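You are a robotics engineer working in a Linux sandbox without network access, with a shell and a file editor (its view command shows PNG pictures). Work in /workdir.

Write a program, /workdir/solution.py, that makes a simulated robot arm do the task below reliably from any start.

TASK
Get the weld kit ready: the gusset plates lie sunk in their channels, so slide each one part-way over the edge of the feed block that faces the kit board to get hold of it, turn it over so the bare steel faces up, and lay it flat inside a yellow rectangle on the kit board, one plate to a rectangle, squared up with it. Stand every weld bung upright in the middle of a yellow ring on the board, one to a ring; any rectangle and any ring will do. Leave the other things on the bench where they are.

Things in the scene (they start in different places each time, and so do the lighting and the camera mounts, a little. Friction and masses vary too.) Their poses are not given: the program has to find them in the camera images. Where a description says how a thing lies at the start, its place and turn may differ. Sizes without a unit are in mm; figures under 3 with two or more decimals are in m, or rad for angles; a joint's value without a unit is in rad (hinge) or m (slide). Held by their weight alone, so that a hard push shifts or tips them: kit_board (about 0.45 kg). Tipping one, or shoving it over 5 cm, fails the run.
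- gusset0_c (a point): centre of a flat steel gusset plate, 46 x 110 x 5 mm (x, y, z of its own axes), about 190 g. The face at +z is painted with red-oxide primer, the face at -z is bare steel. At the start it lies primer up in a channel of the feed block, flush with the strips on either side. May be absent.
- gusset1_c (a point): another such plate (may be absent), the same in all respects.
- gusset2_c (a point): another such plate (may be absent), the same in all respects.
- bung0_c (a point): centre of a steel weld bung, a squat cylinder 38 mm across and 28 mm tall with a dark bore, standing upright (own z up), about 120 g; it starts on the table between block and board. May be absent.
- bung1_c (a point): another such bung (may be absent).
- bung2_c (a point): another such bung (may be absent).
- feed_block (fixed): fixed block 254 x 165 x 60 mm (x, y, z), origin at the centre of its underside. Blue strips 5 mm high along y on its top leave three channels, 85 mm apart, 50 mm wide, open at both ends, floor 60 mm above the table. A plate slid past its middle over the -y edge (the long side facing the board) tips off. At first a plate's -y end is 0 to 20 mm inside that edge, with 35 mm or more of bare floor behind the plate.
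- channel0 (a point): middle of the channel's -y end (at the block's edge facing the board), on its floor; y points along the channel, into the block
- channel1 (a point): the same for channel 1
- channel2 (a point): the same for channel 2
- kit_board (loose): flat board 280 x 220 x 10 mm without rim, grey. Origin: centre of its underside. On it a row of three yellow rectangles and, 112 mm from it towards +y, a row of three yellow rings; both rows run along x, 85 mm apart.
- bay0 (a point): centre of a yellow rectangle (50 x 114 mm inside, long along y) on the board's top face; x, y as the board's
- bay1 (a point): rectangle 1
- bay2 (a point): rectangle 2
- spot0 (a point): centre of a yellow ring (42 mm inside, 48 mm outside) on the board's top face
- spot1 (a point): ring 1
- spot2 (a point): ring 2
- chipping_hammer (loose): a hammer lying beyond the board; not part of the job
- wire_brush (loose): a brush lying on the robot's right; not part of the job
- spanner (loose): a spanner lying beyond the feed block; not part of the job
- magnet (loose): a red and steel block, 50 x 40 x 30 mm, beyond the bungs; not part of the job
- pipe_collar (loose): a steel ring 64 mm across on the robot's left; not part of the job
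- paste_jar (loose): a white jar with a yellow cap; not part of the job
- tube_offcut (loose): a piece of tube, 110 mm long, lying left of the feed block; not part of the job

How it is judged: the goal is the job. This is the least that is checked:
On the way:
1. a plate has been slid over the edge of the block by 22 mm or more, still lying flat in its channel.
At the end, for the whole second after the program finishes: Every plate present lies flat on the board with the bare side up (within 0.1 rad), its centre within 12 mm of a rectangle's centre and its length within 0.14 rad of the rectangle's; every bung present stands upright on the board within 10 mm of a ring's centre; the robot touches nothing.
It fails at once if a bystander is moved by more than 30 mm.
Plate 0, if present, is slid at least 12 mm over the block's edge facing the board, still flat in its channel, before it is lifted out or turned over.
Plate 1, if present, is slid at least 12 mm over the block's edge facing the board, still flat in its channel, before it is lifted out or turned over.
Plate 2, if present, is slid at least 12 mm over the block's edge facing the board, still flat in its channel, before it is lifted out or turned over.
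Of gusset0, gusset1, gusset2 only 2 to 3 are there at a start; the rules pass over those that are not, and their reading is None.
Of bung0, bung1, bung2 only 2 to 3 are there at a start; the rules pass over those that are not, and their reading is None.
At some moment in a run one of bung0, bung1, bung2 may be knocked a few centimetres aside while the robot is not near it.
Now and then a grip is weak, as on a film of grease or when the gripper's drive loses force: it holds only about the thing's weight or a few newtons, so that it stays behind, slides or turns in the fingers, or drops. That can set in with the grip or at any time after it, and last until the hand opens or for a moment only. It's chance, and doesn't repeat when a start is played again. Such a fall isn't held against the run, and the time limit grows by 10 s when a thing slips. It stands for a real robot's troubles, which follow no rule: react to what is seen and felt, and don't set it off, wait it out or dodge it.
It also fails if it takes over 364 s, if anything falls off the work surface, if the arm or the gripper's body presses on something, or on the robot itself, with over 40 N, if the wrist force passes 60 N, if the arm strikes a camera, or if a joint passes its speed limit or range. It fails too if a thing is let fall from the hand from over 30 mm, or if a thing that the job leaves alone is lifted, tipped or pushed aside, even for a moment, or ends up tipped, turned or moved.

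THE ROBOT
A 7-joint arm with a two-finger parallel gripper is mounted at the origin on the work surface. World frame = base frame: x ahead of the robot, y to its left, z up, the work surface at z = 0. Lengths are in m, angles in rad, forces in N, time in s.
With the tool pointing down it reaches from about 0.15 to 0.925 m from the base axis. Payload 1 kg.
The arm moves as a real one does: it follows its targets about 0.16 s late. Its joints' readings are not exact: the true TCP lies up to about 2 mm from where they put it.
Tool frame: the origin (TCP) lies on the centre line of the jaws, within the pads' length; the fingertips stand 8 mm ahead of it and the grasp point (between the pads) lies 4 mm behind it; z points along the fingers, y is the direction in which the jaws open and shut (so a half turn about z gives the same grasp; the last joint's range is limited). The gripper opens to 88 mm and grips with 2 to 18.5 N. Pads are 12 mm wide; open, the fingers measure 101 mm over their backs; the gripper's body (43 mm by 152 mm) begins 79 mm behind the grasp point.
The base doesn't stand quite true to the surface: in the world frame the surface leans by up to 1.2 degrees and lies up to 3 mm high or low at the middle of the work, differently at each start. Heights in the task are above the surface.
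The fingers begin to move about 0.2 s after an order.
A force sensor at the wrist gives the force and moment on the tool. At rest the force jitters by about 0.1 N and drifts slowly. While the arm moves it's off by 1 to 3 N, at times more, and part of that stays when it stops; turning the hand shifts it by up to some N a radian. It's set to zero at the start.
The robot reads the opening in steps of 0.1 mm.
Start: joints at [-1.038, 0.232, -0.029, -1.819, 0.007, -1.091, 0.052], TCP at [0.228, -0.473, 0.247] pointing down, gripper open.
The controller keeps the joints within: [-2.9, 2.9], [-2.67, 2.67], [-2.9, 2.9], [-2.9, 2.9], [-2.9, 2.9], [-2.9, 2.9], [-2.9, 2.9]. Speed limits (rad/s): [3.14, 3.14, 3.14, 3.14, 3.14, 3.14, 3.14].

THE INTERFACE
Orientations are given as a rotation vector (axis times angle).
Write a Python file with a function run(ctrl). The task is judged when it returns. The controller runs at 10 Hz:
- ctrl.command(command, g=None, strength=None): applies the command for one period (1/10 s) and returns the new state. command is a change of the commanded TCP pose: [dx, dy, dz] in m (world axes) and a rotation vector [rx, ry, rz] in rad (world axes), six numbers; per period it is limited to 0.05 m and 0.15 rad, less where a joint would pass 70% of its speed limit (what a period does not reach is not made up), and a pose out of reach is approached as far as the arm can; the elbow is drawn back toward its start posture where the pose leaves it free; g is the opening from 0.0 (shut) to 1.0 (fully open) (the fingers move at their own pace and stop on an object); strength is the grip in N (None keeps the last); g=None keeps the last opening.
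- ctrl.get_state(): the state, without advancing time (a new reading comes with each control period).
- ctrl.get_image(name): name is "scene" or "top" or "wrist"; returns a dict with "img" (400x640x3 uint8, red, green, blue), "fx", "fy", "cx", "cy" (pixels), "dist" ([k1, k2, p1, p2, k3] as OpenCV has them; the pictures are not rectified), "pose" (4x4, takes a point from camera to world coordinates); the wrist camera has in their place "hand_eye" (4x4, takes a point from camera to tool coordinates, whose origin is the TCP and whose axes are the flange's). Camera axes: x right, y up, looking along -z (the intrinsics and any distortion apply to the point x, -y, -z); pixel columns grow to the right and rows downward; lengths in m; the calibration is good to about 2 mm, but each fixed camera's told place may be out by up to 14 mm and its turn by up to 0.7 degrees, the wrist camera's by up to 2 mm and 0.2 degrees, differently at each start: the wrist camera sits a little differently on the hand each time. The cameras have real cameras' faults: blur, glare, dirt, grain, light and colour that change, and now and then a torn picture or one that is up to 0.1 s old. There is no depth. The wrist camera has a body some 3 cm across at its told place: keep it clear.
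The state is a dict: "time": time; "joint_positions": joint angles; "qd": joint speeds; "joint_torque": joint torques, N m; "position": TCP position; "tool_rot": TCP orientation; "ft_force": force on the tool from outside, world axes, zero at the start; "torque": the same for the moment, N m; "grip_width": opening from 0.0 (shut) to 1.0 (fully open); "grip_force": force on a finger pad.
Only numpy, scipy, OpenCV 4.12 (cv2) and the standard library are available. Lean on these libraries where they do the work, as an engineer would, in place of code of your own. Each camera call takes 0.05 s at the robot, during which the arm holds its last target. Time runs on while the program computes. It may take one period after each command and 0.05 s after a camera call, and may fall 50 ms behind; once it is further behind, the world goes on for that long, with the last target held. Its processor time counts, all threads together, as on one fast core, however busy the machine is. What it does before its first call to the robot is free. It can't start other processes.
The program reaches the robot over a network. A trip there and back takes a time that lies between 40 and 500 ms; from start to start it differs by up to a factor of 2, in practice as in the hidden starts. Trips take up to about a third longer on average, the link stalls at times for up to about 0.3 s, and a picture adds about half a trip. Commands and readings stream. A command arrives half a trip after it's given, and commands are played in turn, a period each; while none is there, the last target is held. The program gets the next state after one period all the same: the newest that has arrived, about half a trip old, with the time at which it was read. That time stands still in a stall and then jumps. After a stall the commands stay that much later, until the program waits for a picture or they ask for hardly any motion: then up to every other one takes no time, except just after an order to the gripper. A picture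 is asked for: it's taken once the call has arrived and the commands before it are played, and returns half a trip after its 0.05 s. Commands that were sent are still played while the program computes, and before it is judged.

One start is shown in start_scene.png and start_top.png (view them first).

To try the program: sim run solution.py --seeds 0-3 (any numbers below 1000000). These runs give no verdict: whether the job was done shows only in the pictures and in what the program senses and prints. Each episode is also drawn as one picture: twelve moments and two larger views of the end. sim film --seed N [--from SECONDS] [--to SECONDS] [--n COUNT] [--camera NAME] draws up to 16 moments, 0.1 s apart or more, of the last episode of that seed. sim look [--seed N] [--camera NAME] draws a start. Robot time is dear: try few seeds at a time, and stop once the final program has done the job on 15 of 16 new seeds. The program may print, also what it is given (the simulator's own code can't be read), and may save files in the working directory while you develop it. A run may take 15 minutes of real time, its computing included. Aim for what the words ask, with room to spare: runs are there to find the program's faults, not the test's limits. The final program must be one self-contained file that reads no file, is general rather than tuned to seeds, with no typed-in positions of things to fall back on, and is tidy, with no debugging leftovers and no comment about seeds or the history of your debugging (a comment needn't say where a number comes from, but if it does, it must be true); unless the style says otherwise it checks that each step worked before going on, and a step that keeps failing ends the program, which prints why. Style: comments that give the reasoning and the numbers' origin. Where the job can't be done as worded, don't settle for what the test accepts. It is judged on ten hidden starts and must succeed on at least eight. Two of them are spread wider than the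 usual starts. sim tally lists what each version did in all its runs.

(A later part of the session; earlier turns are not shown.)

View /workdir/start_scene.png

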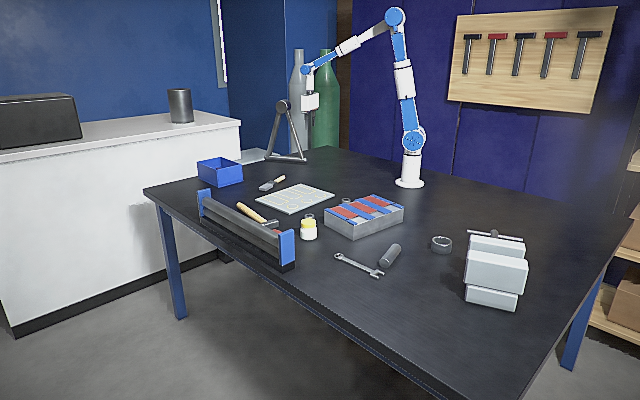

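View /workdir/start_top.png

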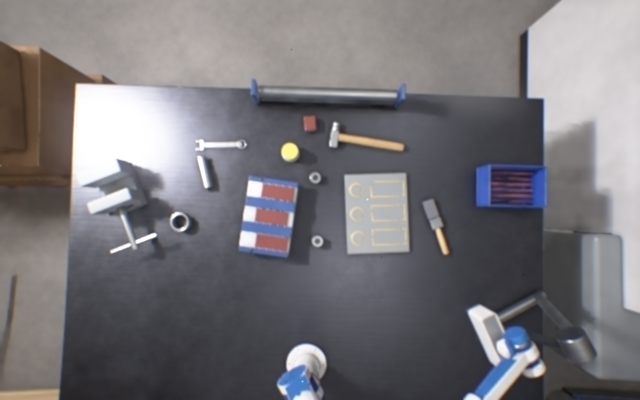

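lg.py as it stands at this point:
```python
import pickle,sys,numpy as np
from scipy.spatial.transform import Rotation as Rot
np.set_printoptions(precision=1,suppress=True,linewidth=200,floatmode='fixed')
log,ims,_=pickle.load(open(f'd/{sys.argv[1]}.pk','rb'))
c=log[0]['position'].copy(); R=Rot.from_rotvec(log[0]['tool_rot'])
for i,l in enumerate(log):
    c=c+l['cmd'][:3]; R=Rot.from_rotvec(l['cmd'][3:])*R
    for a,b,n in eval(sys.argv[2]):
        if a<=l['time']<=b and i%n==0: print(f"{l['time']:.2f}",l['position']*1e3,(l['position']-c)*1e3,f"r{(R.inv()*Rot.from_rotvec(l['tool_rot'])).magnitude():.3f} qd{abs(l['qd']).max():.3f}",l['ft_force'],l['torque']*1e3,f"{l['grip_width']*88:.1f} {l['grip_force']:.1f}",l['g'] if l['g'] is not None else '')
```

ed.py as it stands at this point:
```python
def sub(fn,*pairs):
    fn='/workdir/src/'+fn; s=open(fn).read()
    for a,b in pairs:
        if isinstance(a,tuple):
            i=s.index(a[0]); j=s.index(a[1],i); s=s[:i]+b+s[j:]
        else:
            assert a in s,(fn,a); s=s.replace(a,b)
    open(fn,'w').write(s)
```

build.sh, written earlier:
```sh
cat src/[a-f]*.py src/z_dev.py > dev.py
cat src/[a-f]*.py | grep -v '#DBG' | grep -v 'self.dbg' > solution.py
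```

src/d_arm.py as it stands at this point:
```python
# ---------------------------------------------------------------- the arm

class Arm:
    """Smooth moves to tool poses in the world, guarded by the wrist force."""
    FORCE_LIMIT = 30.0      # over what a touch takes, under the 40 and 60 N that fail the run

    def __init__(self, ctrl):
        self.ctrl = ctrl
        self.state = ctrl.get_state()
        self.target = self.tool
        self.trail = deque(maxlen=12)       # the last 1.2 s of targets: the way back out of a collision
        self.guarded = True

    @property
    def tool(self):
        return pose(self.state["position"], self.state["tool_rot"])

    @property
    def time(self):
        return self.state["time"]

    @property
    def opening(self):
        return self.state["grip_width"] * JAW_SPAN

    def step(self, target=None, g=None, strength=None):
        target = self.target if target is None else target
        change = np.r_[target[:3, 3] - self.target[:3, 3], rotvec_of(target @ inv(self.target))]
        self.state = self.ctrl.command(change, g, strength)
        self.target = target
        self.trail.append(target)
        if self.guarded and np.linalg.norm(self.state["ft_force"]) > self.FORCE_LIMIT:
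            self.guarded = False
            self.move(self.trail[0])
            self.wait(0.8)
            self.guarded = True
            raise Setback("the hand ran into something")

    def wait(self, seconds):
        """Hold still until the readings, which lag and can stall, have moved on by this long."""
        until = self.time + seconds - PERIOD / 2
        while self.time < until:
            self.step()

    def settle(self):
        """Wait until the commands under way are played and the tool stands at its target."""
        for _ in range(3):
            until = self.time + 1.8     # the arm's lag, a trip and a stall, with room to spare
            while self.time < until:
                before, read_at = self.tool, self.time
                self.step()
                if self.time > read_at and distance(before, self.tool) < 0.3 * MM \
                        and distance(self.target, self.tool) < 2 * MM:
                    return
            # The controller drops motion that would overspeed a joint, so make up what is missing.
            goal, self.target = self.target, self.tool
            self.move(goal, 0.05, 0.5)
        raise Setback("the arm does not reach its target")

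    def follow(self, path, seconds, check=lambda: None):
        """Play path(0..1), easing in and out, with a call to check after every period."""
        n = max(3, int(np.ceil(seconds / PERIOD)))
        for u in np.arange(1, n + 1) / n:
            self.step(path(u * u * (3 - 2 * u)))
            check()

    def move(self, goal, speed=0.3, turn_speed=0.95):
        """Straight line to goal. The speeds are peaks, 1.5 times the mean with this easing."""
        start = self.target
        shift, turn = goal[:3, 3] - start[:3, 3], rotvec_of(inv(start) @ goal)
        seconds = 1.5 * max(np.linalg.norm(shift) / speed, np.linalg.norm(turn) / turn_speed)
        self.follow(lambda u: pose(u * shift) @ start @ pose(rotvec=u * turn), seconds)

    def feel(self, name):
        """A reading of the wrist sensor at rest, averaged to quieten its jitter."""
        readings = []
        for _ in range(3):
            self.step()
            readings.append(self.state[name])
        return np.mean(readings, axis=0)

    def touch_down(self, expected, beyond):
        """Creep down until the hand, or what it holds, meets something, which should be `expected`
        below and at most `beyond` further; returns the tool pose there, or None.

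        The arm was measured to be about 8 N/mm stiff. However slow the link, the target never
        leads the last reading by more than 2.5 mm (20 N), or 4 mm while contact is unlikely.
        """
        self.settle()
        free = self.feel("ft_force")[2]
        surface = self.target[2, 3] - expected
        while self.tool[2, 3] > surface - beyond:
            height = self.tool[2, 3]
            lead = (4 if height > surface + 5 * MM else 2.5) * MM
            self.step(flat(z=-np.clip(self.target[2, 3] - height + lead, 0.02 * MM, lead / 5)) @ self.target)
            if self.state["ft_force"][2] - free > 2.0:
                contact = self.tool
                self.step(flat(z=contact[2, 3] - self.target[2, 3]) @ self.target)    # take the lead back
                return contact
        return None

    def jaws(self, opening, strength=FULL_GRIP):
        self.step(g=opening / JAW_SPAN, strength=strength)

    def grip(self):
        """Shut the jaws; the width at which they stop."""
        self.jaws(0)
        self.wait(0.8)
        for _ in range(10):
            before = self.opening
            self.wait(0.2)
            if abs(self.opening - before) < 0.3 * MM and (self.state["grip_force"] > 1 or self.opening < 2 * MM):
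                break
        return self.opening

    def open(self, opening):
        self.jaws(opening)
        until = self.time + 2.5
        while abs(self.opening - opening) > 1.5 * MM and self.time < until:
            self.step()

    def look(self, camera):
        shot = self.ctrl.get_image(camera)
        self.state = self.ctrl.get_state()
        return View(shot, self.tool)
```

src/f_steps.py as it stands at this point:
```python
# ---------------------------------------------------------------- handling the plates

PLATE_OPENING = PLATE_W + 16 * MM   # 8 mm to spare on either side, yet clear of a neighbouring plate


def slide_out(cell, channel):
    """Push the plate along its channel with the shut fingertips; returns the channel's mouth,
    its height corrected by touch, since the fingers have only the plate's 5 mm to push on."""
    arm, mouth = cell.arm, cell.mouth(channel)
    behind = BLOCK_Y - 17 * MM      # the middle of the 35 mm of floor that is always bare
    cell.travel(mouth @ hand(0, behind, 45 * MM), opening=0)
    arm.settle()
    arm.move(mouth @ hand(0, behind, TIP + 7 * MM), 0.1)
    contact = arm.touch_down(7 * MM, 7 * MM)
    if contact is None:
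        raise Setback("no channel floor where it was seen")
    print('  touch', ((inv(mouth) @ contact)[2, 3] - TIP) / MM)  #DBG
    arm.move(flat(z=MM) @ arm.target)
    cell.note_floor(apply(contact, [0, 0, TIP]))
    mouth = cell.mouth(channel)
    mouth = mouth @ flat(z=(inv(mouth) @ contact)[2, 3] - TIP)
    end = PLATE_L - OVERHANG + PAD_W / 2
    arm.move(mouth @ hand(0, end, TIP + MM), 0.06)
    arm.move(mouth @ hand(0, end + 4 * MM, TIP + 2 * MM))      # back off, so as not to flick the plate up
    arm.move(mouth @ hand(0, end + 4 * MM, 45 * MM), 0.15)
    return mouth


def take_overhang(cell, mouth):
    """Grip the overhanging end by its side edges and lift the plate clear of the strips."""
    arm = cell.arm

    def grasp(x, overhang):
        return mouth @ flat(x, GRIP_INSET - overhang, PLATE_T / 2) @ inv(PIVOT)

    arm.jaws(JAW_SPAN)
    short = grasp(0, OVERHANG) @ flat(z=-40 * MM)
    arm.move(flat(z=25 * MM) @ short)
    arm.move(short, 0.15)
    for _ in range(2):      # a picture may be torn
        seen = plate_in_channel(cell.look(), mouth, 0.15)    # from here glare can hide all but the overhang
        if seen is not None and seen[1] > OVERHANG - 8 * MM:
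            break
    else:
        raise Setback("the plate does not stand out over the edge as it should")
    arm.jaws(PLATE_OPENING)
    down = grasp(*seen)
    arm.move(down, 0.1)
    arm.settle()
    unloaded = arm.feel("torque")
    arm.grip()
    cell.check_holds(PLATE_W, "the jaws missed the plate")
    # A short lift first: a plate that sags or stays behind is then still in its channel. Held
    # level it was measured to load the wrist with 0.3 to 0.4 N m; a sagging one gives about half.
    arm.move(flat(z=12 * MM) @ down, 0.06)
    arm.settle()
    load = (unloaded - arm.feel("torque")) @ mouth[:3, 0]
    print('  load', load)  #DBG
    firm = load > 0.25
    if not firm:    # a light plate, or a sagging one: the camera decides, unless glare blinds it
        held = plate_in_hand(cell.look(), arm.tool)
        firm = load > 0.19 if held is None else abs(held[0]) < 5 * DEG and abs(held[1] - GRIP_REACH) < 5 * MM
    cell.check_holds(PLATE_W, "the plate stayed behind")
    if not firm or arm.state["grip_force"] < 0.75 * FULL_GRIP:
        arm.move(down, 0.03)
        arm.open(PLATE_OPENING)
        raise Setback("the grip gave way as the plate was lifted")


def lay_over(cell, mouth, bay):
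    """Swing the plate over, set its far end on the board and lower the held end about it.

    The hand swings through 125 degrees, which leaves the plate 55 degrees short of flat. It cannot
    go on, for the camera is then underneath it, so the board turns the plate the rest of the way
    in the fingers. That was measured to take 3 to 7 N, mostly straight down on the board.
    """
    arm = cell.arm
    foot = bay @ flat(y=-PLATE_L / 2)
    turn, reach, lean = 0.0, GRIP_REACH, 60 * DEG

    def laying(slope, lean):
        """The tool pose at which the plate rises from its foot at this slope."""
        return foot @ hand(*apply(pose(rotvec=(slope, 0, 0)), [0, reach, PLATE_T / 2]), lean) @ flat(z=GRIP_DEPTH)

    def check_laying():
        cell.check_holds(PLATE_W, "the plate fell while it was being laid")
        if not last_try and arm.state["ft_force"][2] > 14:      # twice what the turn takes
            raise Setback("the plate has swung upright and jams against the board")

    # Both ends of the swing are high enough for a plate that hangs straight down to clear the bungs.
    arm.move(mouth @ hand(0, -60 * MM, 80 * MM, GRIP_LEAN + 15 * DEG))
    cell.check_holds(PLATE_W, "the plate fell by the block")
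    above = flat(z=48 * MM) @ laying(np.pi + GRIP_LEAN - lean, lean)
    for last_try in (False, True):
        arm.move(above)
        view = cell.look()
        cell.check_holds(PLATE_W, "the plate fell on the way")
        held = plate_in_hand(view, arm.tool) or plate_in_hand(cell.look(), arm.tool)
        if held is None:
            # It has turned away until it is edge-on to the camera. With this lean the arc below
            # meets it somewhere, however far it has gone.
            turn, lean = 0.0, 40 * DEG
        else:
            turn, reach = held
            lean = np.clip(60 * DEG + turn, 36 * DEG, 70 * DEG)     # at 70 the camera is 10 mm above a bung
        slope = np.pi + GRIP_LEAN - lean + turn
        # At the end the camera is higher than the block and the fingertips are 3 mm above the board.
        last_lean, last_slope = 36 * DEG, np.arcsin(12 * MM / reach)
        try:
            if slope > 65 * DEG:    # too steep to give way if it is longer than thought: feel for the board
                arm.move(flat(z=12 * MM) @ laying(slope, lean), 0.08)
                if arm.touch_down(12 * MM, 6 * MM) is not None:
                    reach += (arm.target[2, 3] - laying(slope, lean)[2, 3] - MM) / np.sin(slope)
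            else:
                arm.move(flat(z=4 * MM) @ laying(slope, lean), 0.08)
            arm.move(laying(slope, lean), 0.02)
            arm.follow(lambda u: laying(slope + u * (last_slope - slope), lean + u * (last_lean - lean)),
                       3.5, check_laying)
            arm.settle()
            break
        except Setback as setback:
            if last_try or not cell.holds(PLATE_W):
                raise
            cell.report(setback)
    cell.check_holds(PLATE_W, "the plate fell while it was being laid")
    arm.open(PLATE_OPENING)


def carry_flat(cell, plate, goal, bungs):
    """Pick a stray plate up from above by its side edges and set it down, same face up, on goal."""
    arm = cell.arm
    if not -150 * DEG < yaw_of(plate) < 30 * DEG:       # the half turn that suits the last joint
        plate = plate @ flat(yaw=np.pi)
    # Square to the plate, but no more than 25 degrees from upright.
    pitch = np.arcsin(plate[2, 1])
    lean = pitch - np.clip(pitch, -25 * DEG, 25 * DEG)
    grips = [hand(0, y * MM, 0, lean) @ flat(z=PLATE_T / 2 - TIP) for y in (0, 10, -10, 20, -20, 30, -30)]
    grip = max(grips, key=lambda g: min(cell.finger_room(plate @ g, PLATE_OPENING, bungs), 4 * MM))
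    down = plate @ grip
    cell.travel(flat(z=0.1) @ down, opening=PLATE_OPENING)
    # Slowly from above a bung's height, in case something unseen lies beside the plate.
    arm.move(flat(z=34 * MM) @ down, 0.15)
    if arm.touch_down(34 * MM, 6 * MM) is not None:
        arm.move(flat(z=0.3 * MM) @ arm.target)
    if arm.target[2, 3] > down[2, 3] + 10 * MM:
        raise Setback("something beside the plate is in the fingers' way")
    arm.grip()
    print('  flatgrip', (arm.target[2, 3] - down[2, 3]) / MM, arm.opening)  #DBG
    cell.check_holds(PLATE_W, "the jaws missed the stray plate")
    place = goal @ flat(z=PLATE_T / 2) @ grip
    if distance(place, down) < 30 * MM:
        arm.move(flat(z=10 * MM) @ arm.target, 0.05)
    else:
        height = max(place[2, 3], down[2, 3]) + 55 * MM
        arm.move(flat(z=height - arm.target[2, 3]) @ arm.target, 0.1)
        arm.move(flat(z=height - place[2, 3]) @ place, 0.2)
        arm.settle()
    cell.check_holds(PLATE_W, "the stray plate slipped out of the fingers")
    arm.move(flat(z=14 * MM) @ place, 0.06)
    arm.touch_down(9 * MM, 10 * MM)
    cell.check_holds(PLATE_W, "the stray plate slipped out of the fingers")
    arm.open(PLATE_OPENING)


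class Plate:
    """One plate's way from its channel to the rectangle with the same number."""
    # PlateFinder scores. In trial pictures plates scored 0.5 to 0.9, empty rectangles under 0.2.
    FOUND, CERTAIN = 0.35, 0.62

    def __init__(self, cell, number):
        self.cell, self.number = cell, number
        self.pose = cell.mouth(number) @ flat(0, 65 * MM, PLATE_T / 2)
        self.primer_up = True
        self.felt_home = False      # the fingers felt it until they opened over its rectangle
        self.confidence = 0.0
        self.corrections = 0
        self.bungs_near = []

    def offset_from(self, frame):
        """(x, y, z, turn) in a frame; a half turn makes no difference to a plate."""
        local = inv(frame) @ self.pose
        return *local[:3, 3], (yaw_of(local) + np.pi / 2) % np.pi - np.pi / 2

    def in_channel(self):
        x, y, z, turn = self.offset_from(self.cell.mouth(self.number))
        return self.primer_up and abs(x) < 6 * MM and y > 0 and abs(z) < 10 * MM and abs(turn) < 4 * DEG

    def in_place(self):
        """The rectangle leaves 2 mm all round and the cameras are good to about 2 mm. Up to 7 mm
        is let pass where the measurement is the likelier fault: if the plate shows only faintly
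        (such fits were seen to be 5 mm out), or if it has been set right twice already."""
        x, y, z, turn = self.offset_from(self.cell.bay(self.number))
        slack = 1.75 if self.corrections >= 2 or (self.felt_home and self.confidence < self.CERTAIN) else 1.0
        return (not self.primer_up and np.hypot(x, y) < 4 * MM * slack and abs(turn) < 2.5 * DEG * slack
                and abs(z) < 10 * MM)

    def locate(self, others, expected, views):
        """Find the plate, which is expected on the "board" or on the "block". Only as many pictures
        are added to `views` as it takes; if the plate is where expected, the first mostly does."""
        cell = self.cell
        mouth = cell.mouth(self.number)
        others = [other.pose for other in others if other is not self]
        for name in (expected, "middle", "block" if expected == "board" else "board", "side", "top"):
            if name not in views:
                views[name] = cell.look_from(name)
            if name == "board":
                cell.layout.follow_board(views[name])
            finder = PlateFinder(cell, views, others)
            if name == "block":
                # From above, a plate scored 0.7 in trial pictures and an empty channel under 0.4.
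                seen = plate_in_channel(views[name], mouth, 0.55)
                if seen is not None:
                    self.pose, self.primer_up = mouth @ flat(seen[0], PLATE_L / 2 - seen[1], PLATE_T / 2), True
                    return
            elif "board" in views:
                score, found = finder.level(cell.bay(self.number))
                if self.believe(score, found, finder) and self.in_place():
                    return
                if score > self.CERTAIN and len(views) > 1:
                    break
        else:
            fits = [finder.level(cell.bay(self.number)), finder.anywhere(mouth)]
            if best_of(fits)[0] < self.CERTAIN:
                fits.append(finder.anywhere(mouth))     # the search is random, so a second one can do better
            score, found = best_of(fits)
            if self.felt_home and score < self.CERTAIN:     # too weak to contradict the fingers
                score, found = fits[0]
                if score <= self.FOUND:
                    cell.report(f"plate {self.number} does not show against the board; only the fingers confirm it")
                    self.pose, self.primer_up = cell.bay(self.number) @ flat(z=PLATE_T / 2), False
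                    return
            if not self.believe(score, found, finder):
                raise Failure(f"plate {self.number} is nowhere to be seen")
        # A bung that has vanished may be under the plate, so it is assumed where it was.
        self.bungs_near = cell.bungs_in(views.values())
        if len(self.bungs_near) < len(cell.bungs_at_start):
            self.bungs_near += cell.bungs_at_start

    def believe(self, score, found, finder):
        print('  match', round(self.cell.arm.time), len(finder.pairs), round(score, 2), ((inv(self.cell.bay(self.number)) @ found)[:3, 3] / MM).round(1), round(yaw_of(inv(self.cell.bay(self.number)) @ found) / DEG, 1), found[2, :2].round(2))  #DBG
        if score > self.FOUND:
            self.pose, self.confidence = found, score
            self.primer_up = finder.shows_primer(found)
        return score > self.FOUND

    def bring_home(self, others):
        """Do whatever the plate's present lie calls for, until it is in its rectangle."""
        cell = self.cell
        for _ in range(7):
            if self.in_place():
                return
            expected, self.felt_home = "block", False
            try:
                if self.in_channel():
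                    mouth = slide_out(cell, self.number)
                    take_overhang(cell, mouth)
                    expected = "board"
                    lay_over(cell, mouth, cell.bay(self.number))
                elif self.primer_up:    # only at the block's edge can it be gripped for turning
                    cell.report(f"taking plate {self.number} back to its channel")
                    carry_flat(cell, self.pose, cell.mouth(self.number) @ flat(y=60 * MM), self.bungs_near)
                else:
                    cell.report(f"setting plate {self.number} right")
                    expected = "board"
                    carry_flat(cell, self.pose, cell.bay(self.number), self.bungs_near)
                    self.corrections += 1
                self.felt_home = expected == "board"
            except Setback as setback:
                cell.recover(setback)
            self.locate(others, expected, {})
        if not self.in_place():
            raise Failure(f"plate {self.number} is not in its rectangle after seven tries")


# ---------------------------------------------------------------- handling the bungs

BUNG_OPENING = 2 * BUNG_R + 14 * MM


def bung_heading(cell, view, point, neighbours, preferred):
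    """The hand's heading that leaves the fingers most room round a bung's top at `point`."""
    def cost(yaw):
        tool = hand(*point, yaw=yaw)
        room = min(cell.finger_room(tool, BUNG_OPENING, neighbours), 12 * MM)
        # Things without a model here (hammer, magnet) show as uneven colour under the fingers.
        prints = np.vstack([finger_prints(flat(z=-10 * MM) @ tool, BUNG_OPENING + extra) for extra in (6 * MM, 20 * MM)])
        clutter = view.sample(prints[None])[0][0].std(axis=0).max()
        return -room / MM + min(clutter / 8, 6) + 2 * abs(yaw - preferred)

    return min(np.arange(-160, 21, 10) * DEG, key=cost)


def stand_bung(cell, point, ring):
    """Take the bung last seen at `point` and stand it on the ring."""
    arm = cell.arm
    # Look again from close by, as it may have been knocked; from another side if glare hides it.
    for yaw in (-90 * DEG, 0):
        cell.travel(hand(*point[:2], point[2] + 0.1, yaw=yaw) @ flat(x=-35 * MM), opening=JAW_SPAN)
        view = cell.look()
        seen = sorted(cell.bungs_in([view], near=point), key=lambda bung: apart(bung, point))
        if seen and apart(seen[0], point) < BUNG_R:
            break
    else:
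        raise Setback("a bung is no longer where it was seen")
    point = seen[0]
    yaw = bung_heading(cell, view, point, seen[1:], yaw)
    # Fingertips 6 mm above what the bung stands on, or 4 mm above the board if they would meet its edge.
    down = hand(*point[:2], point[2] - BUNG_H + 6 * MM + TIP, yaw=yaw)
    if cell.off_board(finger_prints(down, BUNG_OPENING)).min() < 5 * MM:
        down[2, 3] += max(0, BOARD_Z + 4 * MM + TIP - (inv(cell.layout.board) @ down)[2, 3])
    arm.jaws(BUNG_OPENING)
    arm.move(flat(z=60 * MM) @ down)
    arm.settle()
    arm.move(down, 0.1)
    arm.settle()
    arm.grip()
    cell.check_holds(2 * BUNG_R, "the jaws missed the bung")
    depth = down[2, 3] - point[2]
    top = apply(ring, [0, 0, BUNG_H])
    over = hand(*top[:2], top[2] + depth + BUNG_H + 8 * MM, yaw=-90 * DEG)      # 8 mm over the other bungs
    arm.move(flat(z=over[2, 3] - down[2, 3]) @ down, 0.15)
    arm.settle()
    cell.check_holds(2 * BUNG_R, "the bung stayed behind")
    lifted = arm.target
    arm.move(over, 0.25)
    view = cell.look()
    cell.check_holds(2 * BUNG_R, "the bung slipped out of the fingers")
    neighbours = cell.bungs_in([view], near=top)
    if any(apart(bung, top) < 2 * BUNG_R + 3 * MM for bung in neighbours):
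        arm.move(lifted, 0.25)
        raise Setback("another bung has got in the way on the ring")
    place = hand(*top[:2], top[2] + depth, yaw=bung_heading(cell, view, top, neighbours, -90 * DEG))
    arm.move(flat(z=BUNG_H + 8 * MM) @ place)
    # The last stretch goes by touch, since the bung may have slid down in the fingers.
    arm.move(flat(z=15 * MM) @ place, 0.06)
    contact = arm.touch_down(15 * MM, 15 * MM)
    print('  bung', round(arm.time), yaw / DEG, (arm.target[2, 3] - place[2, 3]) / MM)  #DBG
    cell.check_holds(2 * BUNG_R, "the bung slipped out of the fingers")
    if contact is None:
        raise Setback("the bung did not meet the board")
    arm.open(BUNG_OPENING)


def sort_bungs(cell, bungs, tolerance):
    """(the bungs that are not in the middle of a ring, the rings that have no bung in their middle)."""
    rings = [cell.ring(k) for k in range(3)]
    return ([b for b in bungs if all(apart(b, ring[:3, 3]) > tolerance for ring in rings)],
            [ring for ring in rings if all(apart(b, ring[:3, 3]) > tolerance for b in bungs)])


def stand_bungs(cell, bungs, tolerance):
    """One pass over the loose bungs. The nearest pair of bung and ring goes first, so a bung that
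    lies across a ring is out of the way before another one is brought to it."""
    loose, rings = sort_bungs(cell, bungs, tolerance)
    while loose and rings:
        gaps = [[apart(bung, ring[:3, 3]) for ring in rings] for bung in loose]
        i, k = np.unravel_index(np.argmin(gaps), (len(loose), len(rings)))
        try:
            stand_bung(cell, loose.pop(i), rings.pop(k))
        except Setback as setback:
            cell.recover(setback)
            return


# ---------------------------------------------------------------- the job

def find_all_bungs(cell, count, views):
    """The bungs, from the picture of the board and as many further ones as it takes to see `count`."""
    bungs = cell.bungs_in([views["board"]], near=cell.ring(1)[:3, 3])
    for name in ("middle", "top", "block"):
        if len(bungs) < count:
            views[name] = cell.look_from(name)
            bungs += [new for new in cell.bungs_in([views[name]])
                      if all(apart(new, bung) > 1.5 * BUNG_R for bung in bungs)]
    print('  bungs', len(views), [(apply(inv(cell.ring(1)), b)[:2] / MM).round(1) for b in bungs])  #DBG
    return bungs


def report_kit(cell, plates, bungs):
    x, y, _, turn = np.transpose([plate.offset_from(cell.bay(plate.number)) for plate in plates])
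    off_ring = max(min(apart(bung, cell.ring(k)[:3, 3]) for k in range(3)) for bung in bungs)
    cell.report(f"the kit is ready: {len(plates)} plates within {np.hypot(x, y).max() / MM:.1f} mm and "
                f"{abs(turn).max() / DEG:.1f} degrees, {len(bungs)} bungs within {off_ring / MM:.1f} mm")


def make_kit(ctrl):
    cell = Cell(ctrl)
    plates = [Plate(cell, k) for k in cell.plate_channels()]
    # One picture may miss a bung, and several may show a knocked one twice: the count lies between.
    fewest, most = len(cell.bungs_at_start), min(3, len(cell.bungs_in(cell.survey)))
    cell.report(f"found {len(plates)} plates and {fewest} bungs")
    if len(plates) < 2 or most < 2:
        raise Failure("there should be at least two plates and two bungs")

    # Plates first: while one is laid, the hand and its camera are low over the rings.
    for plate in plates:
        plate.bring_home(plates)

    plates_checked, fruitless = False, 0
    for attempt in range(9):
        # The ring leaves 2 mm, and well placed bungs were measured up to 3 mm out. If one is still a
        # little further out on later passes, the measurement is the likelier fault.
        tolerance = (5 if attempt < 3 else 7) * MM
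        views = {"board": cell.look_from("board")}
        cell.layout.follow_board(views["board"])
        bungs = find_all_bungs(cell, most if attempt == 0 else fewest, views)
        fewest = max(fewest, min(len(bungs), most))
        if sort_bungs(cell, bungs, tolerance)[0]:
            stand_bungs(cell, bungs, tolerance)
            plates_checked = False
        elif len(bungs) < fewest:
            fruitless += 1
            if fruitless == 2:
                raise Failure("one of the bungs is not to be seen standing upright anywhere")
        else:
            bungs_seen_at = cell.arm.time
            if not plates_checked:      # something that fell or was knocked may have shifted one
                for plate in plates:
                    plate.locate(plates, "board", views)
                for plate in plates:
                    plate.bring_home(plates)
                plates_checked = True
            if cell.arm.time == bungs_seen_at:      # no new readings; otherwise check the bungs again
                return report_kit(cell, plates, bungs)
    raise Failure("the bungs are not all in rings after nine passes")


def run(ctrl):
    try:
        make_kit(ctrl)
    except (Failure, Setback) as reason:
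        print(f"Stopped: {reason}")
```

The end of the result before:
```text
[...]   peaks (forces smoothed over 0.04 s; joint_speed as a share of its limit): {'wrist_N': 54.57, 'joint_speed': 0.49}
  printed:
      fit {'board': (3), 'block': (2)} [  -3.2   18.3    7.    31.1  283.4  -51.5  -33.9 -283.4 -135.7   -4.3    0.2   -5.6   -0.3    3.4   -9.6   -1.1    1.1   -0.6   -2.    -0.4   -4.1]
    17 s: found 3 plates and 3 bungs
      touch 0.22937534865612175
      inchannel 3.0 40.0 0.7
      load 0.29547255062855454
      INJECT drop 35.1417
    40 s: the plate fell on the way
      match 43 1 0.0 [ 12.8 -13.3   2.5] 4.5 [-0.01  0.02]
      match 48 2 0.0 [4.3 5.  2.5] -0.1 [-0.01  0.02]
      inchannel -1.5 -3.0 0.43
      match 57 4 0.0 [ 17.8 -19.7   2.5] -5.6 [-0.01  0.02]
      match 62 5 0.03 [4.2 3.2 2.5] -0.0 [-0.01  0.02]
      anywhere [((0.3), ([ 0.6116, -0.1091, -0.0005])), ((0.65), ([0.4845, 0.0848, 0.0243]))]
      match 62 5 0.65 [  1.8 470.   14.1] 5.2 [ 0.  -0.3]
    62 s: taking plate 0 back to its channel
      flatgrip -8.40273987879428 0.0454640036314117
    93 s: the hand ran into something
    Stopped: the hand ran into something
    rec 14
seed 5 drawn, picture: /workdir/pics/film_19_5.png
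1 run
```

```bash
cd /workdir; python3 lg.py r14 '[(74,89,8),(89,96,2)]' | cut -c1-150; sim film --seed 5 --from 70 --to 95 --n 12 --camera wrist; cp $(ls -t pics/*.png | head -1) d/m.png
```

View /workdir/d/m.png

```text
74.80 [484.7  85.9  57.2] [ 0.1 -0.5  2.6] r0.001 qd0.049 [ 0.2 -0.6 -0.0] [54.0 -0.6 11.0] 62.0 0.0 
75.57 [484.7  85.9  53.2] [ 0.2 -0.5  3.3] r0.001 qd0.038 [ 0.1 -0.5 -0.2] [57.5  6.3 12.0] 62.0 0.0 
76.32 [484.7  85.9  49.0] [ 0.2 -0.5  3.7] r0.001 qd0.029 [ 0.2 -1.0 -0.0] [57.9 -2.8 32.5] 62.0 0.0 
77.15 [484.8  85.9  44.7] [ 0.2 -0.5  3.7] r0.001 qd0.023 [-0.1 -0.9 -0.2] [52.2 -7.5 18.5] 62.0 0.0 
77.99 [484.8  85.9  40.2] [ 0.2 -0.5  3.4] r0.001 qd0.017 [-0.0 -0.6  0.4] [ 53.9 -12.2  22.6] 62.0 0.0 
78.81 [484.8  85.9  35.5] [ 0.2 -0.5  3.2] r0.001 qd0.015 [-0.0 -0.9 -0.0] [47.4  2.1 11.0] 62.0 0.0 
79.58 [484.7  85.9  31.5] [ 0.1 -0.5  2.0] r0.001 qd0.011 [ 0.3 -1.0  0.4] [41.7  3.7 44.8] 62.0 0.0 
80.38 [484.7  85.9  29.2] [ 0.1 -0.5  2.3] r0.001 qd0.008 [-0.1 -0.5  0.4] [31.0  7.1 22.8] 62.0 0.0 
81.21 [484.7  85.9  26.6] [ 0.1 -0.5  2.2] r0.001 qd0.008 [ 0.2 -0.6  0.3] [12.4  4.4 31.3] 62.0 0.0 
81.97 [484.9  86.0  24.0] [ 0.3 -0.4  2.3] r0.001 qd0.008 [ 0.0 -0.7  0.3] [36.7 17.8 19.1] 62.0 0.0 
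82.78 [484.8  85.9  21.6] [ 0.2 -0.5  0.4] r0.001 qd0.004 [-0.2 -0.9  0.4] [35.1 -3.3 29.6] 60.7 0.0 
83.58 [484.6  85.9  21.5] [ 0.1 -0.5 -9.3] r0.001 qd0.002 [ 0.0 -0.8  0.4] [33.1  6.3 24.7] 45.5 18.5 
84.37 [484.6  85.6  50.0] [  0.1  -0.8 -51.1] r0.001 qd0.184 [-0.1 -1.7 -1.7] [ 66.3 -10.2  11.8] 45.5 18.5 
85.12 [484.8  86.3 115.8] [ -0.7 -28.4  -9.5] r0.083 qd0.126 [-0.2 -0.7 -1.4] [128.2   1.3   5.5] 45.5 18.5 
86.01 [486.9 163.7 125.3] [ -1.1 -31.7   0.1] r0.093 qd0.450 [ 0.3 -0.9 -1.3] [ 1.7 -7.8 39.6] 45.5 18.5 
86.80 [488.2 194.8 125.6] [ 0.2 -0.6  3.9] r0.001 qd0.001 [ 0.3 -1.2 -1.6] [-75.7 -21.0  38.0] 45.5 18.5 
87.60 [488.4 195.3 109.2] [ 0.4 -0.2 23.9] r0.002 qd0.115 [-0.1 -2.2 -1.4] [-100.6  -15.7   55.9] 45.5 18.5 
88.41 [488.3 195.0  84.8] [ 0.3 -0.5  0.6] r0.001 qd0.003 [-0.1 -1.2 -1.4] [-91.2 -11.7  43.2] 45.5 18.5 
89.17 [488.2 195.0  84.6] [ 0.2 -0.4  3.9] r0.001 qd0.009 [ 0.2 -1.2 -1.7] [-75.2  -2.2  48.0] 45.5 18.5 
89.41 [488.2 195.0  82.9] [ 0.1 -0.5  2.8] r0.001 qd0.017 [ 0.2 -1.1 -1.7] [-85.6 -21.3  48.2] 45.5 18.5 
89.61 [488.2 194.9  81.5] [ 0.1 -0.5  2.9] r0.001 qd0.012 [-0.3 -1.3 -1.5] [-79.1  -7.5  41.9] 45.5 18.5 
89.80 [488.2 195.0  80.9] [ 0.2 -0.5  3.7] r0.001 qd0.007 [ 0.0 -0.9 -1.4] [-74.2  -4.6  45.0] 45.5 18.5 
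90.00 [488.2 195.0  79.7] [ 0.2 -0.5  3.3] r0.001 qd0.016 [-0.4 -1.0 -1.9] [-67.3  -5.7  38.8] 45.5 18.5 
90.20 [488.2 194.9  78.2] [ 0.2 -0.5  1.8] r0.001 qd0.013 [-0.1 -1.1 -1.5] [-69.0 -12.2  45.3] 45.5 18.5 
90.40 [488.2 194.9  77.3] [ 0.2 -0.5  1.9] r0.001 qd0.010 [ 0.1 -0.9 -2.0] [-47.6 -16.7  48.2] 45.5 18.5 
90.60 [488.2 194.9  76.9] [ 0.2 -0.5  2.4] r0.001 qd0.003 [ 0.1 -0.7 -1.7] [-56.5 -15.9  35.9] 45.5 18.5 
90.78 [488.2 195.0  76.4] [ 0.2 -0.5  2.2] r0.001 qd0.009 [ 0.0 -0.7 -1.5] [-53.1  -3.6  28.6] 45.5 18.5 
91.00 [488.2 194.9  75.4] [ 0.2 -0.5  2.0] r0.001 qd0.004 [-0.1 -0.8 -0.0] [-65.0   6.5  35.9] 45.5 19.4 
91.16 [488.2 194.9  75.4] [ 0.2 -0.5 -0.0] r0.001 qd0.002 [-2.1 -1.4  3.1] [-160.0  223.0   30.6] 45.5 21.8 
91.41 [488.3 194.9  75.3] [ 0.3 -0.5 -0.1] r0.001 qd0.001 [-4.3 -2.0  8.6] [-242.0  542.0   21.8] 45.4 25.8 
91.52 [488.3 194.9  75.3] [ 0.3 -0.5 -0.2] r0.001 qd0.001 [-5.0 -2.3  9.9] [-287.7  603.3   10.2] 45.4 26.5 
91.81 [484.2 195.1  75.5] [-3.8 -0.3  0.0] r0.011 qd0.123 [-19.9  -1.6  24.6] [   4.6 2806.8   73.5] 54.1 12.2 
92.00 [480.6 195.3  75.7] [-7.5 -0.2  1.0] r0.016 qd0.003 [-20.8  -1.9  25.1] [-179.3 3099.1   45.5] 61.6 12.6 
92.17 [480.5 195.3  75.7] [-7.5 -0.2  1.3] r0.016 qd0.000 [-20.9  -2.0  25.2] [-186.4 3123.5   45.7] 61.7 12.6 
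92.40 [480.5 195.3  75.7] [-7.5 -0.2  1.3] r0.016 qd0.000 [-20.7  -1.7  25.2] [-164.4 3061.6   43.3] 61.7 12.7 
92.60 [480.5 195.3  75.7] [-7.5 -0.2  1.3] r0.016 qd0.000 [-21.0  -2.0  25.9] [-184.3 3115.9   43.0] 61.7 13.2 
92.79 [480.5 195.3  75.7] [-7.5 -0.2  1.3] r0.015 qd0.001 [-21.1  -1.7  26.6] [-175.6 3125.6   42.0] 61.7 13.3 
92.98 [480.5 195.3  75.7] [-7.5 -0.2  1.3] r0.015 qd0.001 [-21.3  -1.8  26.4] [-193.9 3142.6   46.6] 61.7 13.3 0.8376800231089836
93.21 [480.5 195.3  75.7] [-7.5 -0.2  0.7] r0.015 qd0.001 [-21.2  -1.9  26.6] [-182.9 3123.7   51.3] 61.7 13.3 
93.40 [480.5 195.3  75.7] [-7.5 -0.2  0.5] r0.015 qd0.001 [-21.2  -2.0  26.6] [-183.5 3133.2   54.1] 61.7 13.3 
93.60 [475.4 195.5  76.0] [-12.6   0.0   0.8] r0.026 qd0.019 [-34.5  -3.1  41.8] [-353.8 4978.1   16.0] 72.3 21.0 
93.74 [475.0 195.5  76.0] [-13.0   0.1   0.9] r0.026 qd0.002 [-34.0  -2.9  40.6] [-407.2 4932.8    9.2] 73.2 20.4 
93.97 [474.9 195.5  76.0] [-13.1   0.1   0.9] r0.026 qd0.001 [-33.6  -3.2  40.4] [-414.2 4919.6   11.9] 73.3 20.3 
picture: /workdir/pics/part_0_5.png
```

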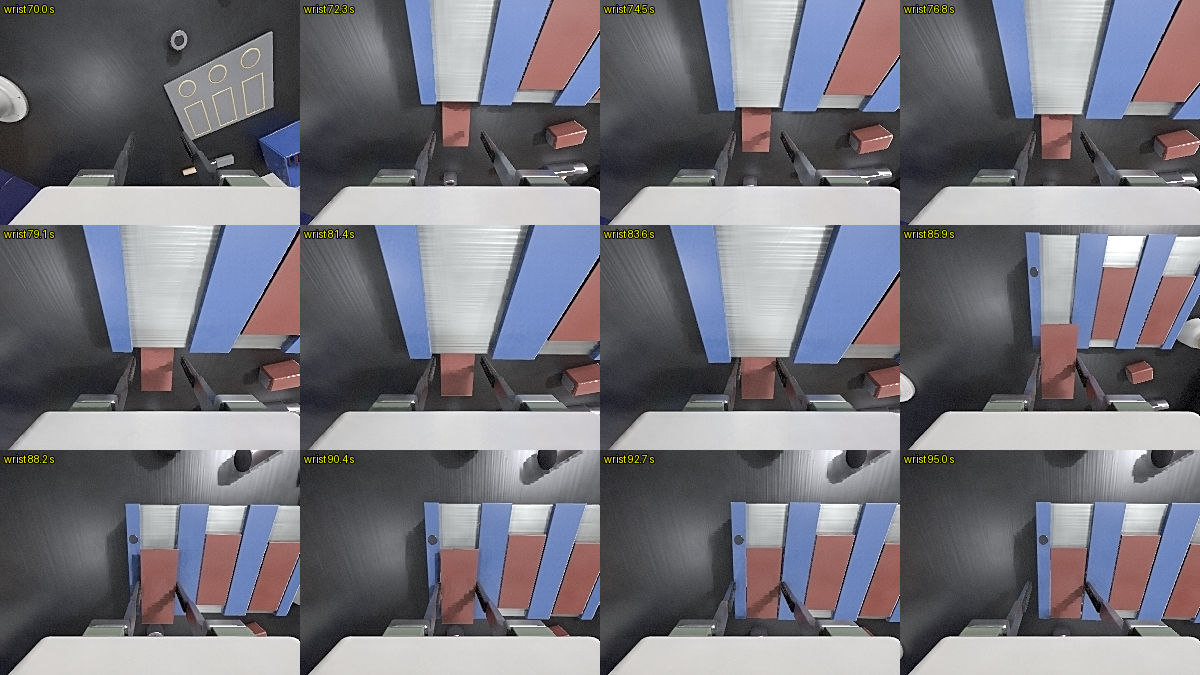

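```bash
cd /workdir; python3 lg.py r9 '[(74.9,76.5,2)]' | cut -c1-150; python3 - <<'E'
from ed import sub
sub('d_arm.py',
('''                self.step(flat(z=contact[2, 3] - self.target[2, 3]) @ self.target)    # take the lead back
''','''                # Come just clear again: a fingertip that presses on something wedges when the jaws move.
                self.step(flat(z=contact[2, 3] + 0.5 * MM - self.target[2, 3]) @ self.target)
                for _ in range(4):
                    self.wait(0.7)
                    if self.state["ft_force"][2] - free < 3.0:      # a plate's weight, and a little
                        break
                    self.step(flat(z=0.5 * MM) @ self.target)
'''),
('self.move(self.trail[0])','self.move(flat(z=3 * MM) @ self.trail[0])'))
sub('f_steps.py',('''    arm.move(flat(z=MM) @ arm.target)
''',''),
('''    if arm.touch_down(34 * MM, 6 * MM) is not None:
        arm.move(flat(z=0.3 * MM) @ arm.target)
''','''    arm.touch_down(34 * MM, 4 * MM)
'''),('flat(y=60 * MM)','flat(y=65 * MM)'))
E
sh build.sh
mk(){ (cat dev.py inj.py; echo "PLAN=$2") > i$1.py; sim run i$1.py --seeds $1 | sed 's/np.float64//g;s/array//g;s/np.int64//g'; }
mk 7 "{1:('drop',27,5)}"; sim run dev.py --seeds 8-11 | sed 's/np.float64//g;s/array//g;s/np.int64//g'
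```

```text
74.96 [ 397.6 -281.6   10.3] [-0.8 -0.5  0.4] r0.001 qd0.004 [-2.7 -1.4  3.9] [-199.6  546.7    5.3] 45.3 19.0 
75.17 [ 398.3 -281.2   10.3] [-0.0 -0.1  0.5] r0.001 qd0.007 [-2.5 -0.4  3.3] [-58.7 541.5   2.0] 45.3 19.1 
75.37 [ 398.3 -281.2   10.3] [-0.0 -0.2  0.5] r0.001 qd0.004 [-2.8  0.2  4.5] [ 21.6 630.7 -12.7] 45.3 19.2 
75.57 [ 398.3 -281.2   10.3] [-0.0 -0.2  0.5] r0.001 qd0.003 [-3.2 -0.0  5.3] [ 58.9 669.0 -23.6] 45.3 19.2 
75.72 [ 398.3 -281.2   10.3] [-0.0 -0.2  1.6] r0.001 qd0.003 [-3.1  0.1  5.1] [ 64.0 676.4 -19.8] 45.3 19.2 
75.96 [ 398.3 -281.2   10.3] [-0.0 -0.2  2.8] r0.001 qd0.003 [-3.5  0.8  7.4] [135.0 758.4 -27.4] 45.3 19.4 
76.12 [ 398.3 -281.2   10.2] [-0.0 -0.2 -0.1] r0.001 qd0.004 [-4.4  2.1 13.5] [349.1 970.2 -42.8] 45.3 19.9 0.650662319976891
76.37 [ 398.5 -281.4   10.2] [ 0.2 -0.4 -0.1] r0.001 qd0.009 [-4.6  1.8 14.7] [309.9 995.6   2.5] 45.3 20.0 
seed 7: ran (276.66 s, 12.8 s of it while the program computed)
  peaks (forces smoothed over 0.04 s; joint_speed as a share of its limit): {'wrist_N': 13.27, 'joint_speed': 0.62}
  printed:
      fit {'board': (3), 'block': (2)} [  -1.    14.1   -6.2   40.9  240.8  -65.8  -41.3 -232.7   97.9   -1.4   -1.4   -1.7   -1.8   -1.2    6.9    0.    -1.1   -0.4   -2.3   -1.1   -1.9]
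    16 s: found 3 plates and 3 bungs
      touch 0.7098254135518428
      inchannel 2.5 41.0 0.3
      load 0.33012128663281126
      INJECT drop 35.3083
    41 s: the plate fell on the way
      match 45 1 0.0 [  1.2 -11.2   2.5] 4.4 [0.01 0.01]
      match 48 2 0.03 [-10.9 -11.8   2.5] 14.7 [0.01 0.01]
      inchannel 1.5 0.0 0.2
      match 58 4 0.01 [-23.5 -15.1   2.5] 1.5 [0.01 0.01]
      match 63 5 0.04 [  1.1 -15.4   2.5] 11.1 [0.01 0.01]
      anywhere [((0.12), ([0.448 , 0.104 , 0.0301])), ((0.85), ([ 0.4688, -0.0025,  0.0074]))]
      anywhere [((0.12), ([0.448, 0.104, 0.031])), ((0.85), ([ 0.4689, -0.0024,  0.0074]))]
      match 63 5 0.62 [ 75.9 377.1  -7.5] -4.0 [0.01 0.01]
    63 s: taking plate 0 back to its channel
      flatgrip 0.7612658844728115 0.0450525646845211
      inchannel -0.5 -8.0 0.77
      touch 0.06129847750202533
      inchannel -0.5 40.0 0.29
      load 0.32747964339368546
      inhand [ 5.8784  0.25   39.    ] 0.78
      match 133 1 0.75 [ 2.3 -0.5  2.5] 0.4 [0.01 0.01]
      touch 0.2930501285289405
      inchannel 2.0 41.0 0.44
      load 0.36728317725172327
      inhand [ 2.8514  0.25   39.    ] 0.74
      match 168 1 0.67 [1.  1.4 2.5] 0.1 [0.01 0.01]
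      touch 0.5423922287707272
      inchannel 2.5 41.0 0.42
      load 0.3359802972488596
      inhand [ 3.3378 -0.25   40.    ] 0.74
      match 202 1 0.64 [2.7 3.  2.5] 0.0 [0.01 0.01]
      match 207 2 0.64 [1.6 3.2 2.5] -0.5 [0.01 0.01]
      bungs 2 [([-10. , 141.1]), ([ 62.2, 160.2]), ([ 30.2, 223.6])]
      bung 232 -90.0 0.8898450276358729
      bung 250 -90.0 0.8489284959614478
      bung 269 -90.0 0.2538278518154566
      bungs 1 [([-1.8,  2.2]), ([83.7,  2.9]), ([-85.3,   1.3])]
      match 275 1 0.75 [ 2.  -0.5  2.5] 0.3 [0.01 0.01]
      match 275 1 0.65 [1.  1.5 2.5] 0.4 [0.01 0.01]
      match 275 1 0.65 [2.5 2.9 2.5] 0.1 [0.01 0.01]
    275 s: the kit is ready: 3 plates within 3.8 mm and 0.3 degrees, 3 bungs within 2.9 mm
    rec 15
seed 7 drawn, picture: /workdir/pics/film_20_7.png
1 run
seed 8: ran (181.63 s, 2.83 s of it while the program computed)
  peaks (forces smoothed over 0.04 s; joint_speed as a share of its limit): {'wrist_N': 12.56, 'joint_speed': 0.54}
  printed:
      fit {'board': (3), 'block': (2)} [  -0.6   -1.4    1.8    7.5  267.4   68.3   -8.2 -248.2  -39.4   -2.8    0.8    3.     0.3   -4.6   -2.6   -0.8    0.4   -0.2    1.3    1.3   -2.6]
    16 s: found 3 plates and 2 bungs
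      touch 1.0339111283708056
      inchannel 1.0 39.0 0.37
      load 0.369176818469382
      inhand [ 0.3243 -0.25   36.    ] 0.79
      match 51 1 0.79 [ 1.8 -2.6  2.5] 0.4 [-0. -0.]
      touch -0.41223243506871565
      inchannel 3.0 41.0 0.66
      load 0.3730197601105474
      inhand [ 0.8243 -1.     39.    ] 0.74
      match 85 1 0.8 [ 1.7 -1.8  2.5] 0.4 [-0. -0.]
      touch -0.7747470068395281
      inchannel 3.0 41.0 0.71
      load 0.30579856176383435
      inhand [ 1.3243 -1.     38.    ] 0.75
      match 121 1 0.8 [ 2.6 -2.4  2.5] 0.5 [-0. -0.]
      bungs 4 [([-13.7, 212.2]), ([153. , 391.3])]
      bung 154 -90.0 1.1243252618195718
      bung 174 -90.0 1.8507955330641923
      bungs 1 [([-0.1,  2. ]), ([85. ,  1.4])]
      match 180 1 0.8 [ 1.8 -2.6  2.5] 0.6 [-0. -0.]
      match 180 1 0.8 [ 1.7 -1.4  2.5] 0.5 [-0. -0.]
      match 180 1 0.8 [ 2.3 -2.4  2.5] 0.4 [-0. -0.]
    180 s: the kit is ready: 3 plates within 3.4 mm and 0.6 degrees, 2 bungs within 2.0 mm
    rec 18
seed 9: ran (130.19 s, 2.76 s of it while the program computed)
  peaks (forces smoothed over 0.04 s; joint_speed as a share of its limit): {'wrist_N': 8.54, 'joint_speed': 0.4}
  printed:
      fit {'board': (3), 'block': (2)} [  -1.6   -4.9   15.3    1.5  186.3   66.3  -31.4 -192.2  126.2   -1.3    5.6    2.7   -6.2    6.7   -5.    -1.     0.1   -0.4   -2.4   -1.8   -1.9]
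    15 s: found 2 plates and 2 bungs
      touch -0.6177082817197462
      inchannel 1.5 41.0 0.71
      load 0.33552869634651555
      inhand [ 1.3378  0.25   39.    ] 0.69
      match 48 1 0.71 [ 1.2 -1.4  2.5] 0.4 [-0.02 -0.  ]
      touch 0.015464437488170446
      inchannel 1.0 41.0 0.7
      load 0.3944103490453905
      inhand [ 1.3378  0.25   39.    ] 0.53
      match 81 1 0.69 [ 1.7 -0.6  2.5] 0.6 [-0.02 -0.  ]
      bungs 2 [([ 84.6, 157.7]), ([117.6, 195.9])]
      bung 102 -70.0 1.2047636979172807
      bung 123 0.0 1.8011360358204596
      bungs 1 [([86. ,  2.2]), ([2.2, 1.7])]
      match 128 1 0.7 [ 1.1 -1.5  2.5] 0.3 [-0.02 -0.  ]
      match 128 1 0.69 [ 1.6 -0.5  2.5] 0.8 [-0.02 -0.  ]
    128 s: the kit is ready: 2 plates within 1.9 mm and 0.8 degrees, 2 bungs within 3.2 mm
    rec 16
seed 10: ran (288.47 s, 4.92 s of it while the program computed)
  peaks (forces smoothed over 0.04 s; joint_speed as a share of its limit): {'wrist_N': 8.61, 'joint_speed': 0.51}
  printed:
      fit {'board': (3), 'block': (2)} [  -0.2    9.8   18.1   56.6  207.3  -83.8  -52.9 -214.4  104.     0.1   -2.6   -2.3    0.7    3.8   -3.3    0.6   -0.5   -0.1    0.2    0.6   -1.7]
    15 s: found 2 plates and 3 bungs
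      touch 0.9217735508020644
      inchannel 3.0 41.0 0.74
      load 0.4091129216763283
      inhand [ 0.8243 -0.25   39.    ] 0.74
      match 46 1 0.77 [ 1.9 -1.8  2.5] 0.4 [-0.02  0.01]
      touch 0.9989531627408107
      inchannel 2.0 41.0 0.73
      load 0.35421945395113374
      inhand [ 0.8243  0.25   40.    ] 0.76
      match 78 1 0.73 [2.7 0.3 2.5] 0.1 [-0.02  0.01]
      bungs 3 [([ 50.9, 140.9]), ([197.5, 178. ]), ([289.4, -22.4])]
      bung 104 -90.0 1.6406517680602333
      bung 121 -80.0 0.8543195729809119
    128 s: a bung is no longer where it was seen
      bungs 3 [([85.6,  1.2]), ([0.1, 1. ]), ([291.7, -23.3])]
    148 s: a bung is no longer where it was seen
      bungs 3 [([85.6,  1.2]), ([0.1, 1. ]), ([289.6, -23. ])]
    168 s: a bung is no longer where it was seen
      bungs 3 [([85.6,  1.2]), ([0.1, 1. ]), ([289.1, -22.5])]
    187 s: a bung is no longer where it was seen
      bungs 3 [([85.6,  1.1]), ([0.1, 1. ]), ([289.8, -23.2])]
    207 s: a bung is no longer where it was seen
      bungs 3 [([85.6,  1.1]), ([0.1, 1. ]), ([289.3, -22.8])]
    227 s: a bung is no longer where it was seen
      bungs 3 [([85.6,  1.2]), ([0.1, 1. ]), ([289.7, -23. ])]
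    247 s: a bung is no longer where it was seen
      bungs 3 [([85.6,  1.2]), ([0.1, 1. ]), ([291.2, -22.8])]
    267 s: a bung is no longer where it was seen
      bungs 3 [([85.7,  2.2]), ([0.1, 1. ]), ([289.2, -22.6])]
    287 s: a bung is no longer where it was seen
    Stopped: the bungs are not all in rings after nine passes
    rec 19
seed 11: ran (132.57 s, 2.67 s of it while the program computed)
  peaks (forces smoothed over 0.04 s; joint_speed as a share of its limit): {'wrist_N': 14.08, 'joint_speed': 0.58}
  printed:
      fit {'board': (3), 'block': (2)} [  -4.9   -5.2   -6.5   12.9  277.2 -112.8   14.  -266.8 -111.1   -1.7   -5.9   -2.5    7.     1.7    3.7   -1.6   -0.9   -1.3    0.4   -1.3   -2.2]
    16 s: found 2 plates and 2 bungs
      touch 0.26541228480189
      inchannel 1.5 41.0 0.51
      load 0.33020269267586905
      inhand [ 1.3378 -0.25   39.    ] 0.75
      match 50 1 0.74 [ 1.1 -0.8  2.5] 0.7 [ 0.01 -0.  ]
      touch 0.10757088531102715
      inchannel 1.0 42.0 0.49
      load 0.30822073704789615
      inhand [ 0.3243 -0.25   40.    ] 0.77
      match 84 1 0.76 [ 2.5 -1.   2.5] 0.8 [ 0.01 -0.  ]
      bungs 2 [([-66.3, 288. ]), ([-48.6, 201.4])]
      bung 106 -90.0 0.9319207254938274
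      bung 126 -90.0 1.5699481819026715
      bungs 1 [([0.8, 2.1]), ([-84.7,   1.7])]
      match 131 1 0.74 [ 1.1 -0.3  2.5] 0.5 [ 0.01 -0.  ]
      match 131 1 0.76 [ 2.4 -1.   2.5] 0.7 [ 0.01 -0.  ]
    131 s: the kit is ready: 2 plates within 2.6 mm and 0.7 degrees, 2 bungs within 2.3 mm
    rec 17
seed 8 drawn, picture: /workdir/pics/film_24_8.png
seed 9 drawn, picture: /workdir/pics/film_24_9.png
seed 10 drawn, picture: /workdir/pics/film_24_10.png
seed 11 drawn, picture: /workdir/pics/film_24_11.png
4 run
```

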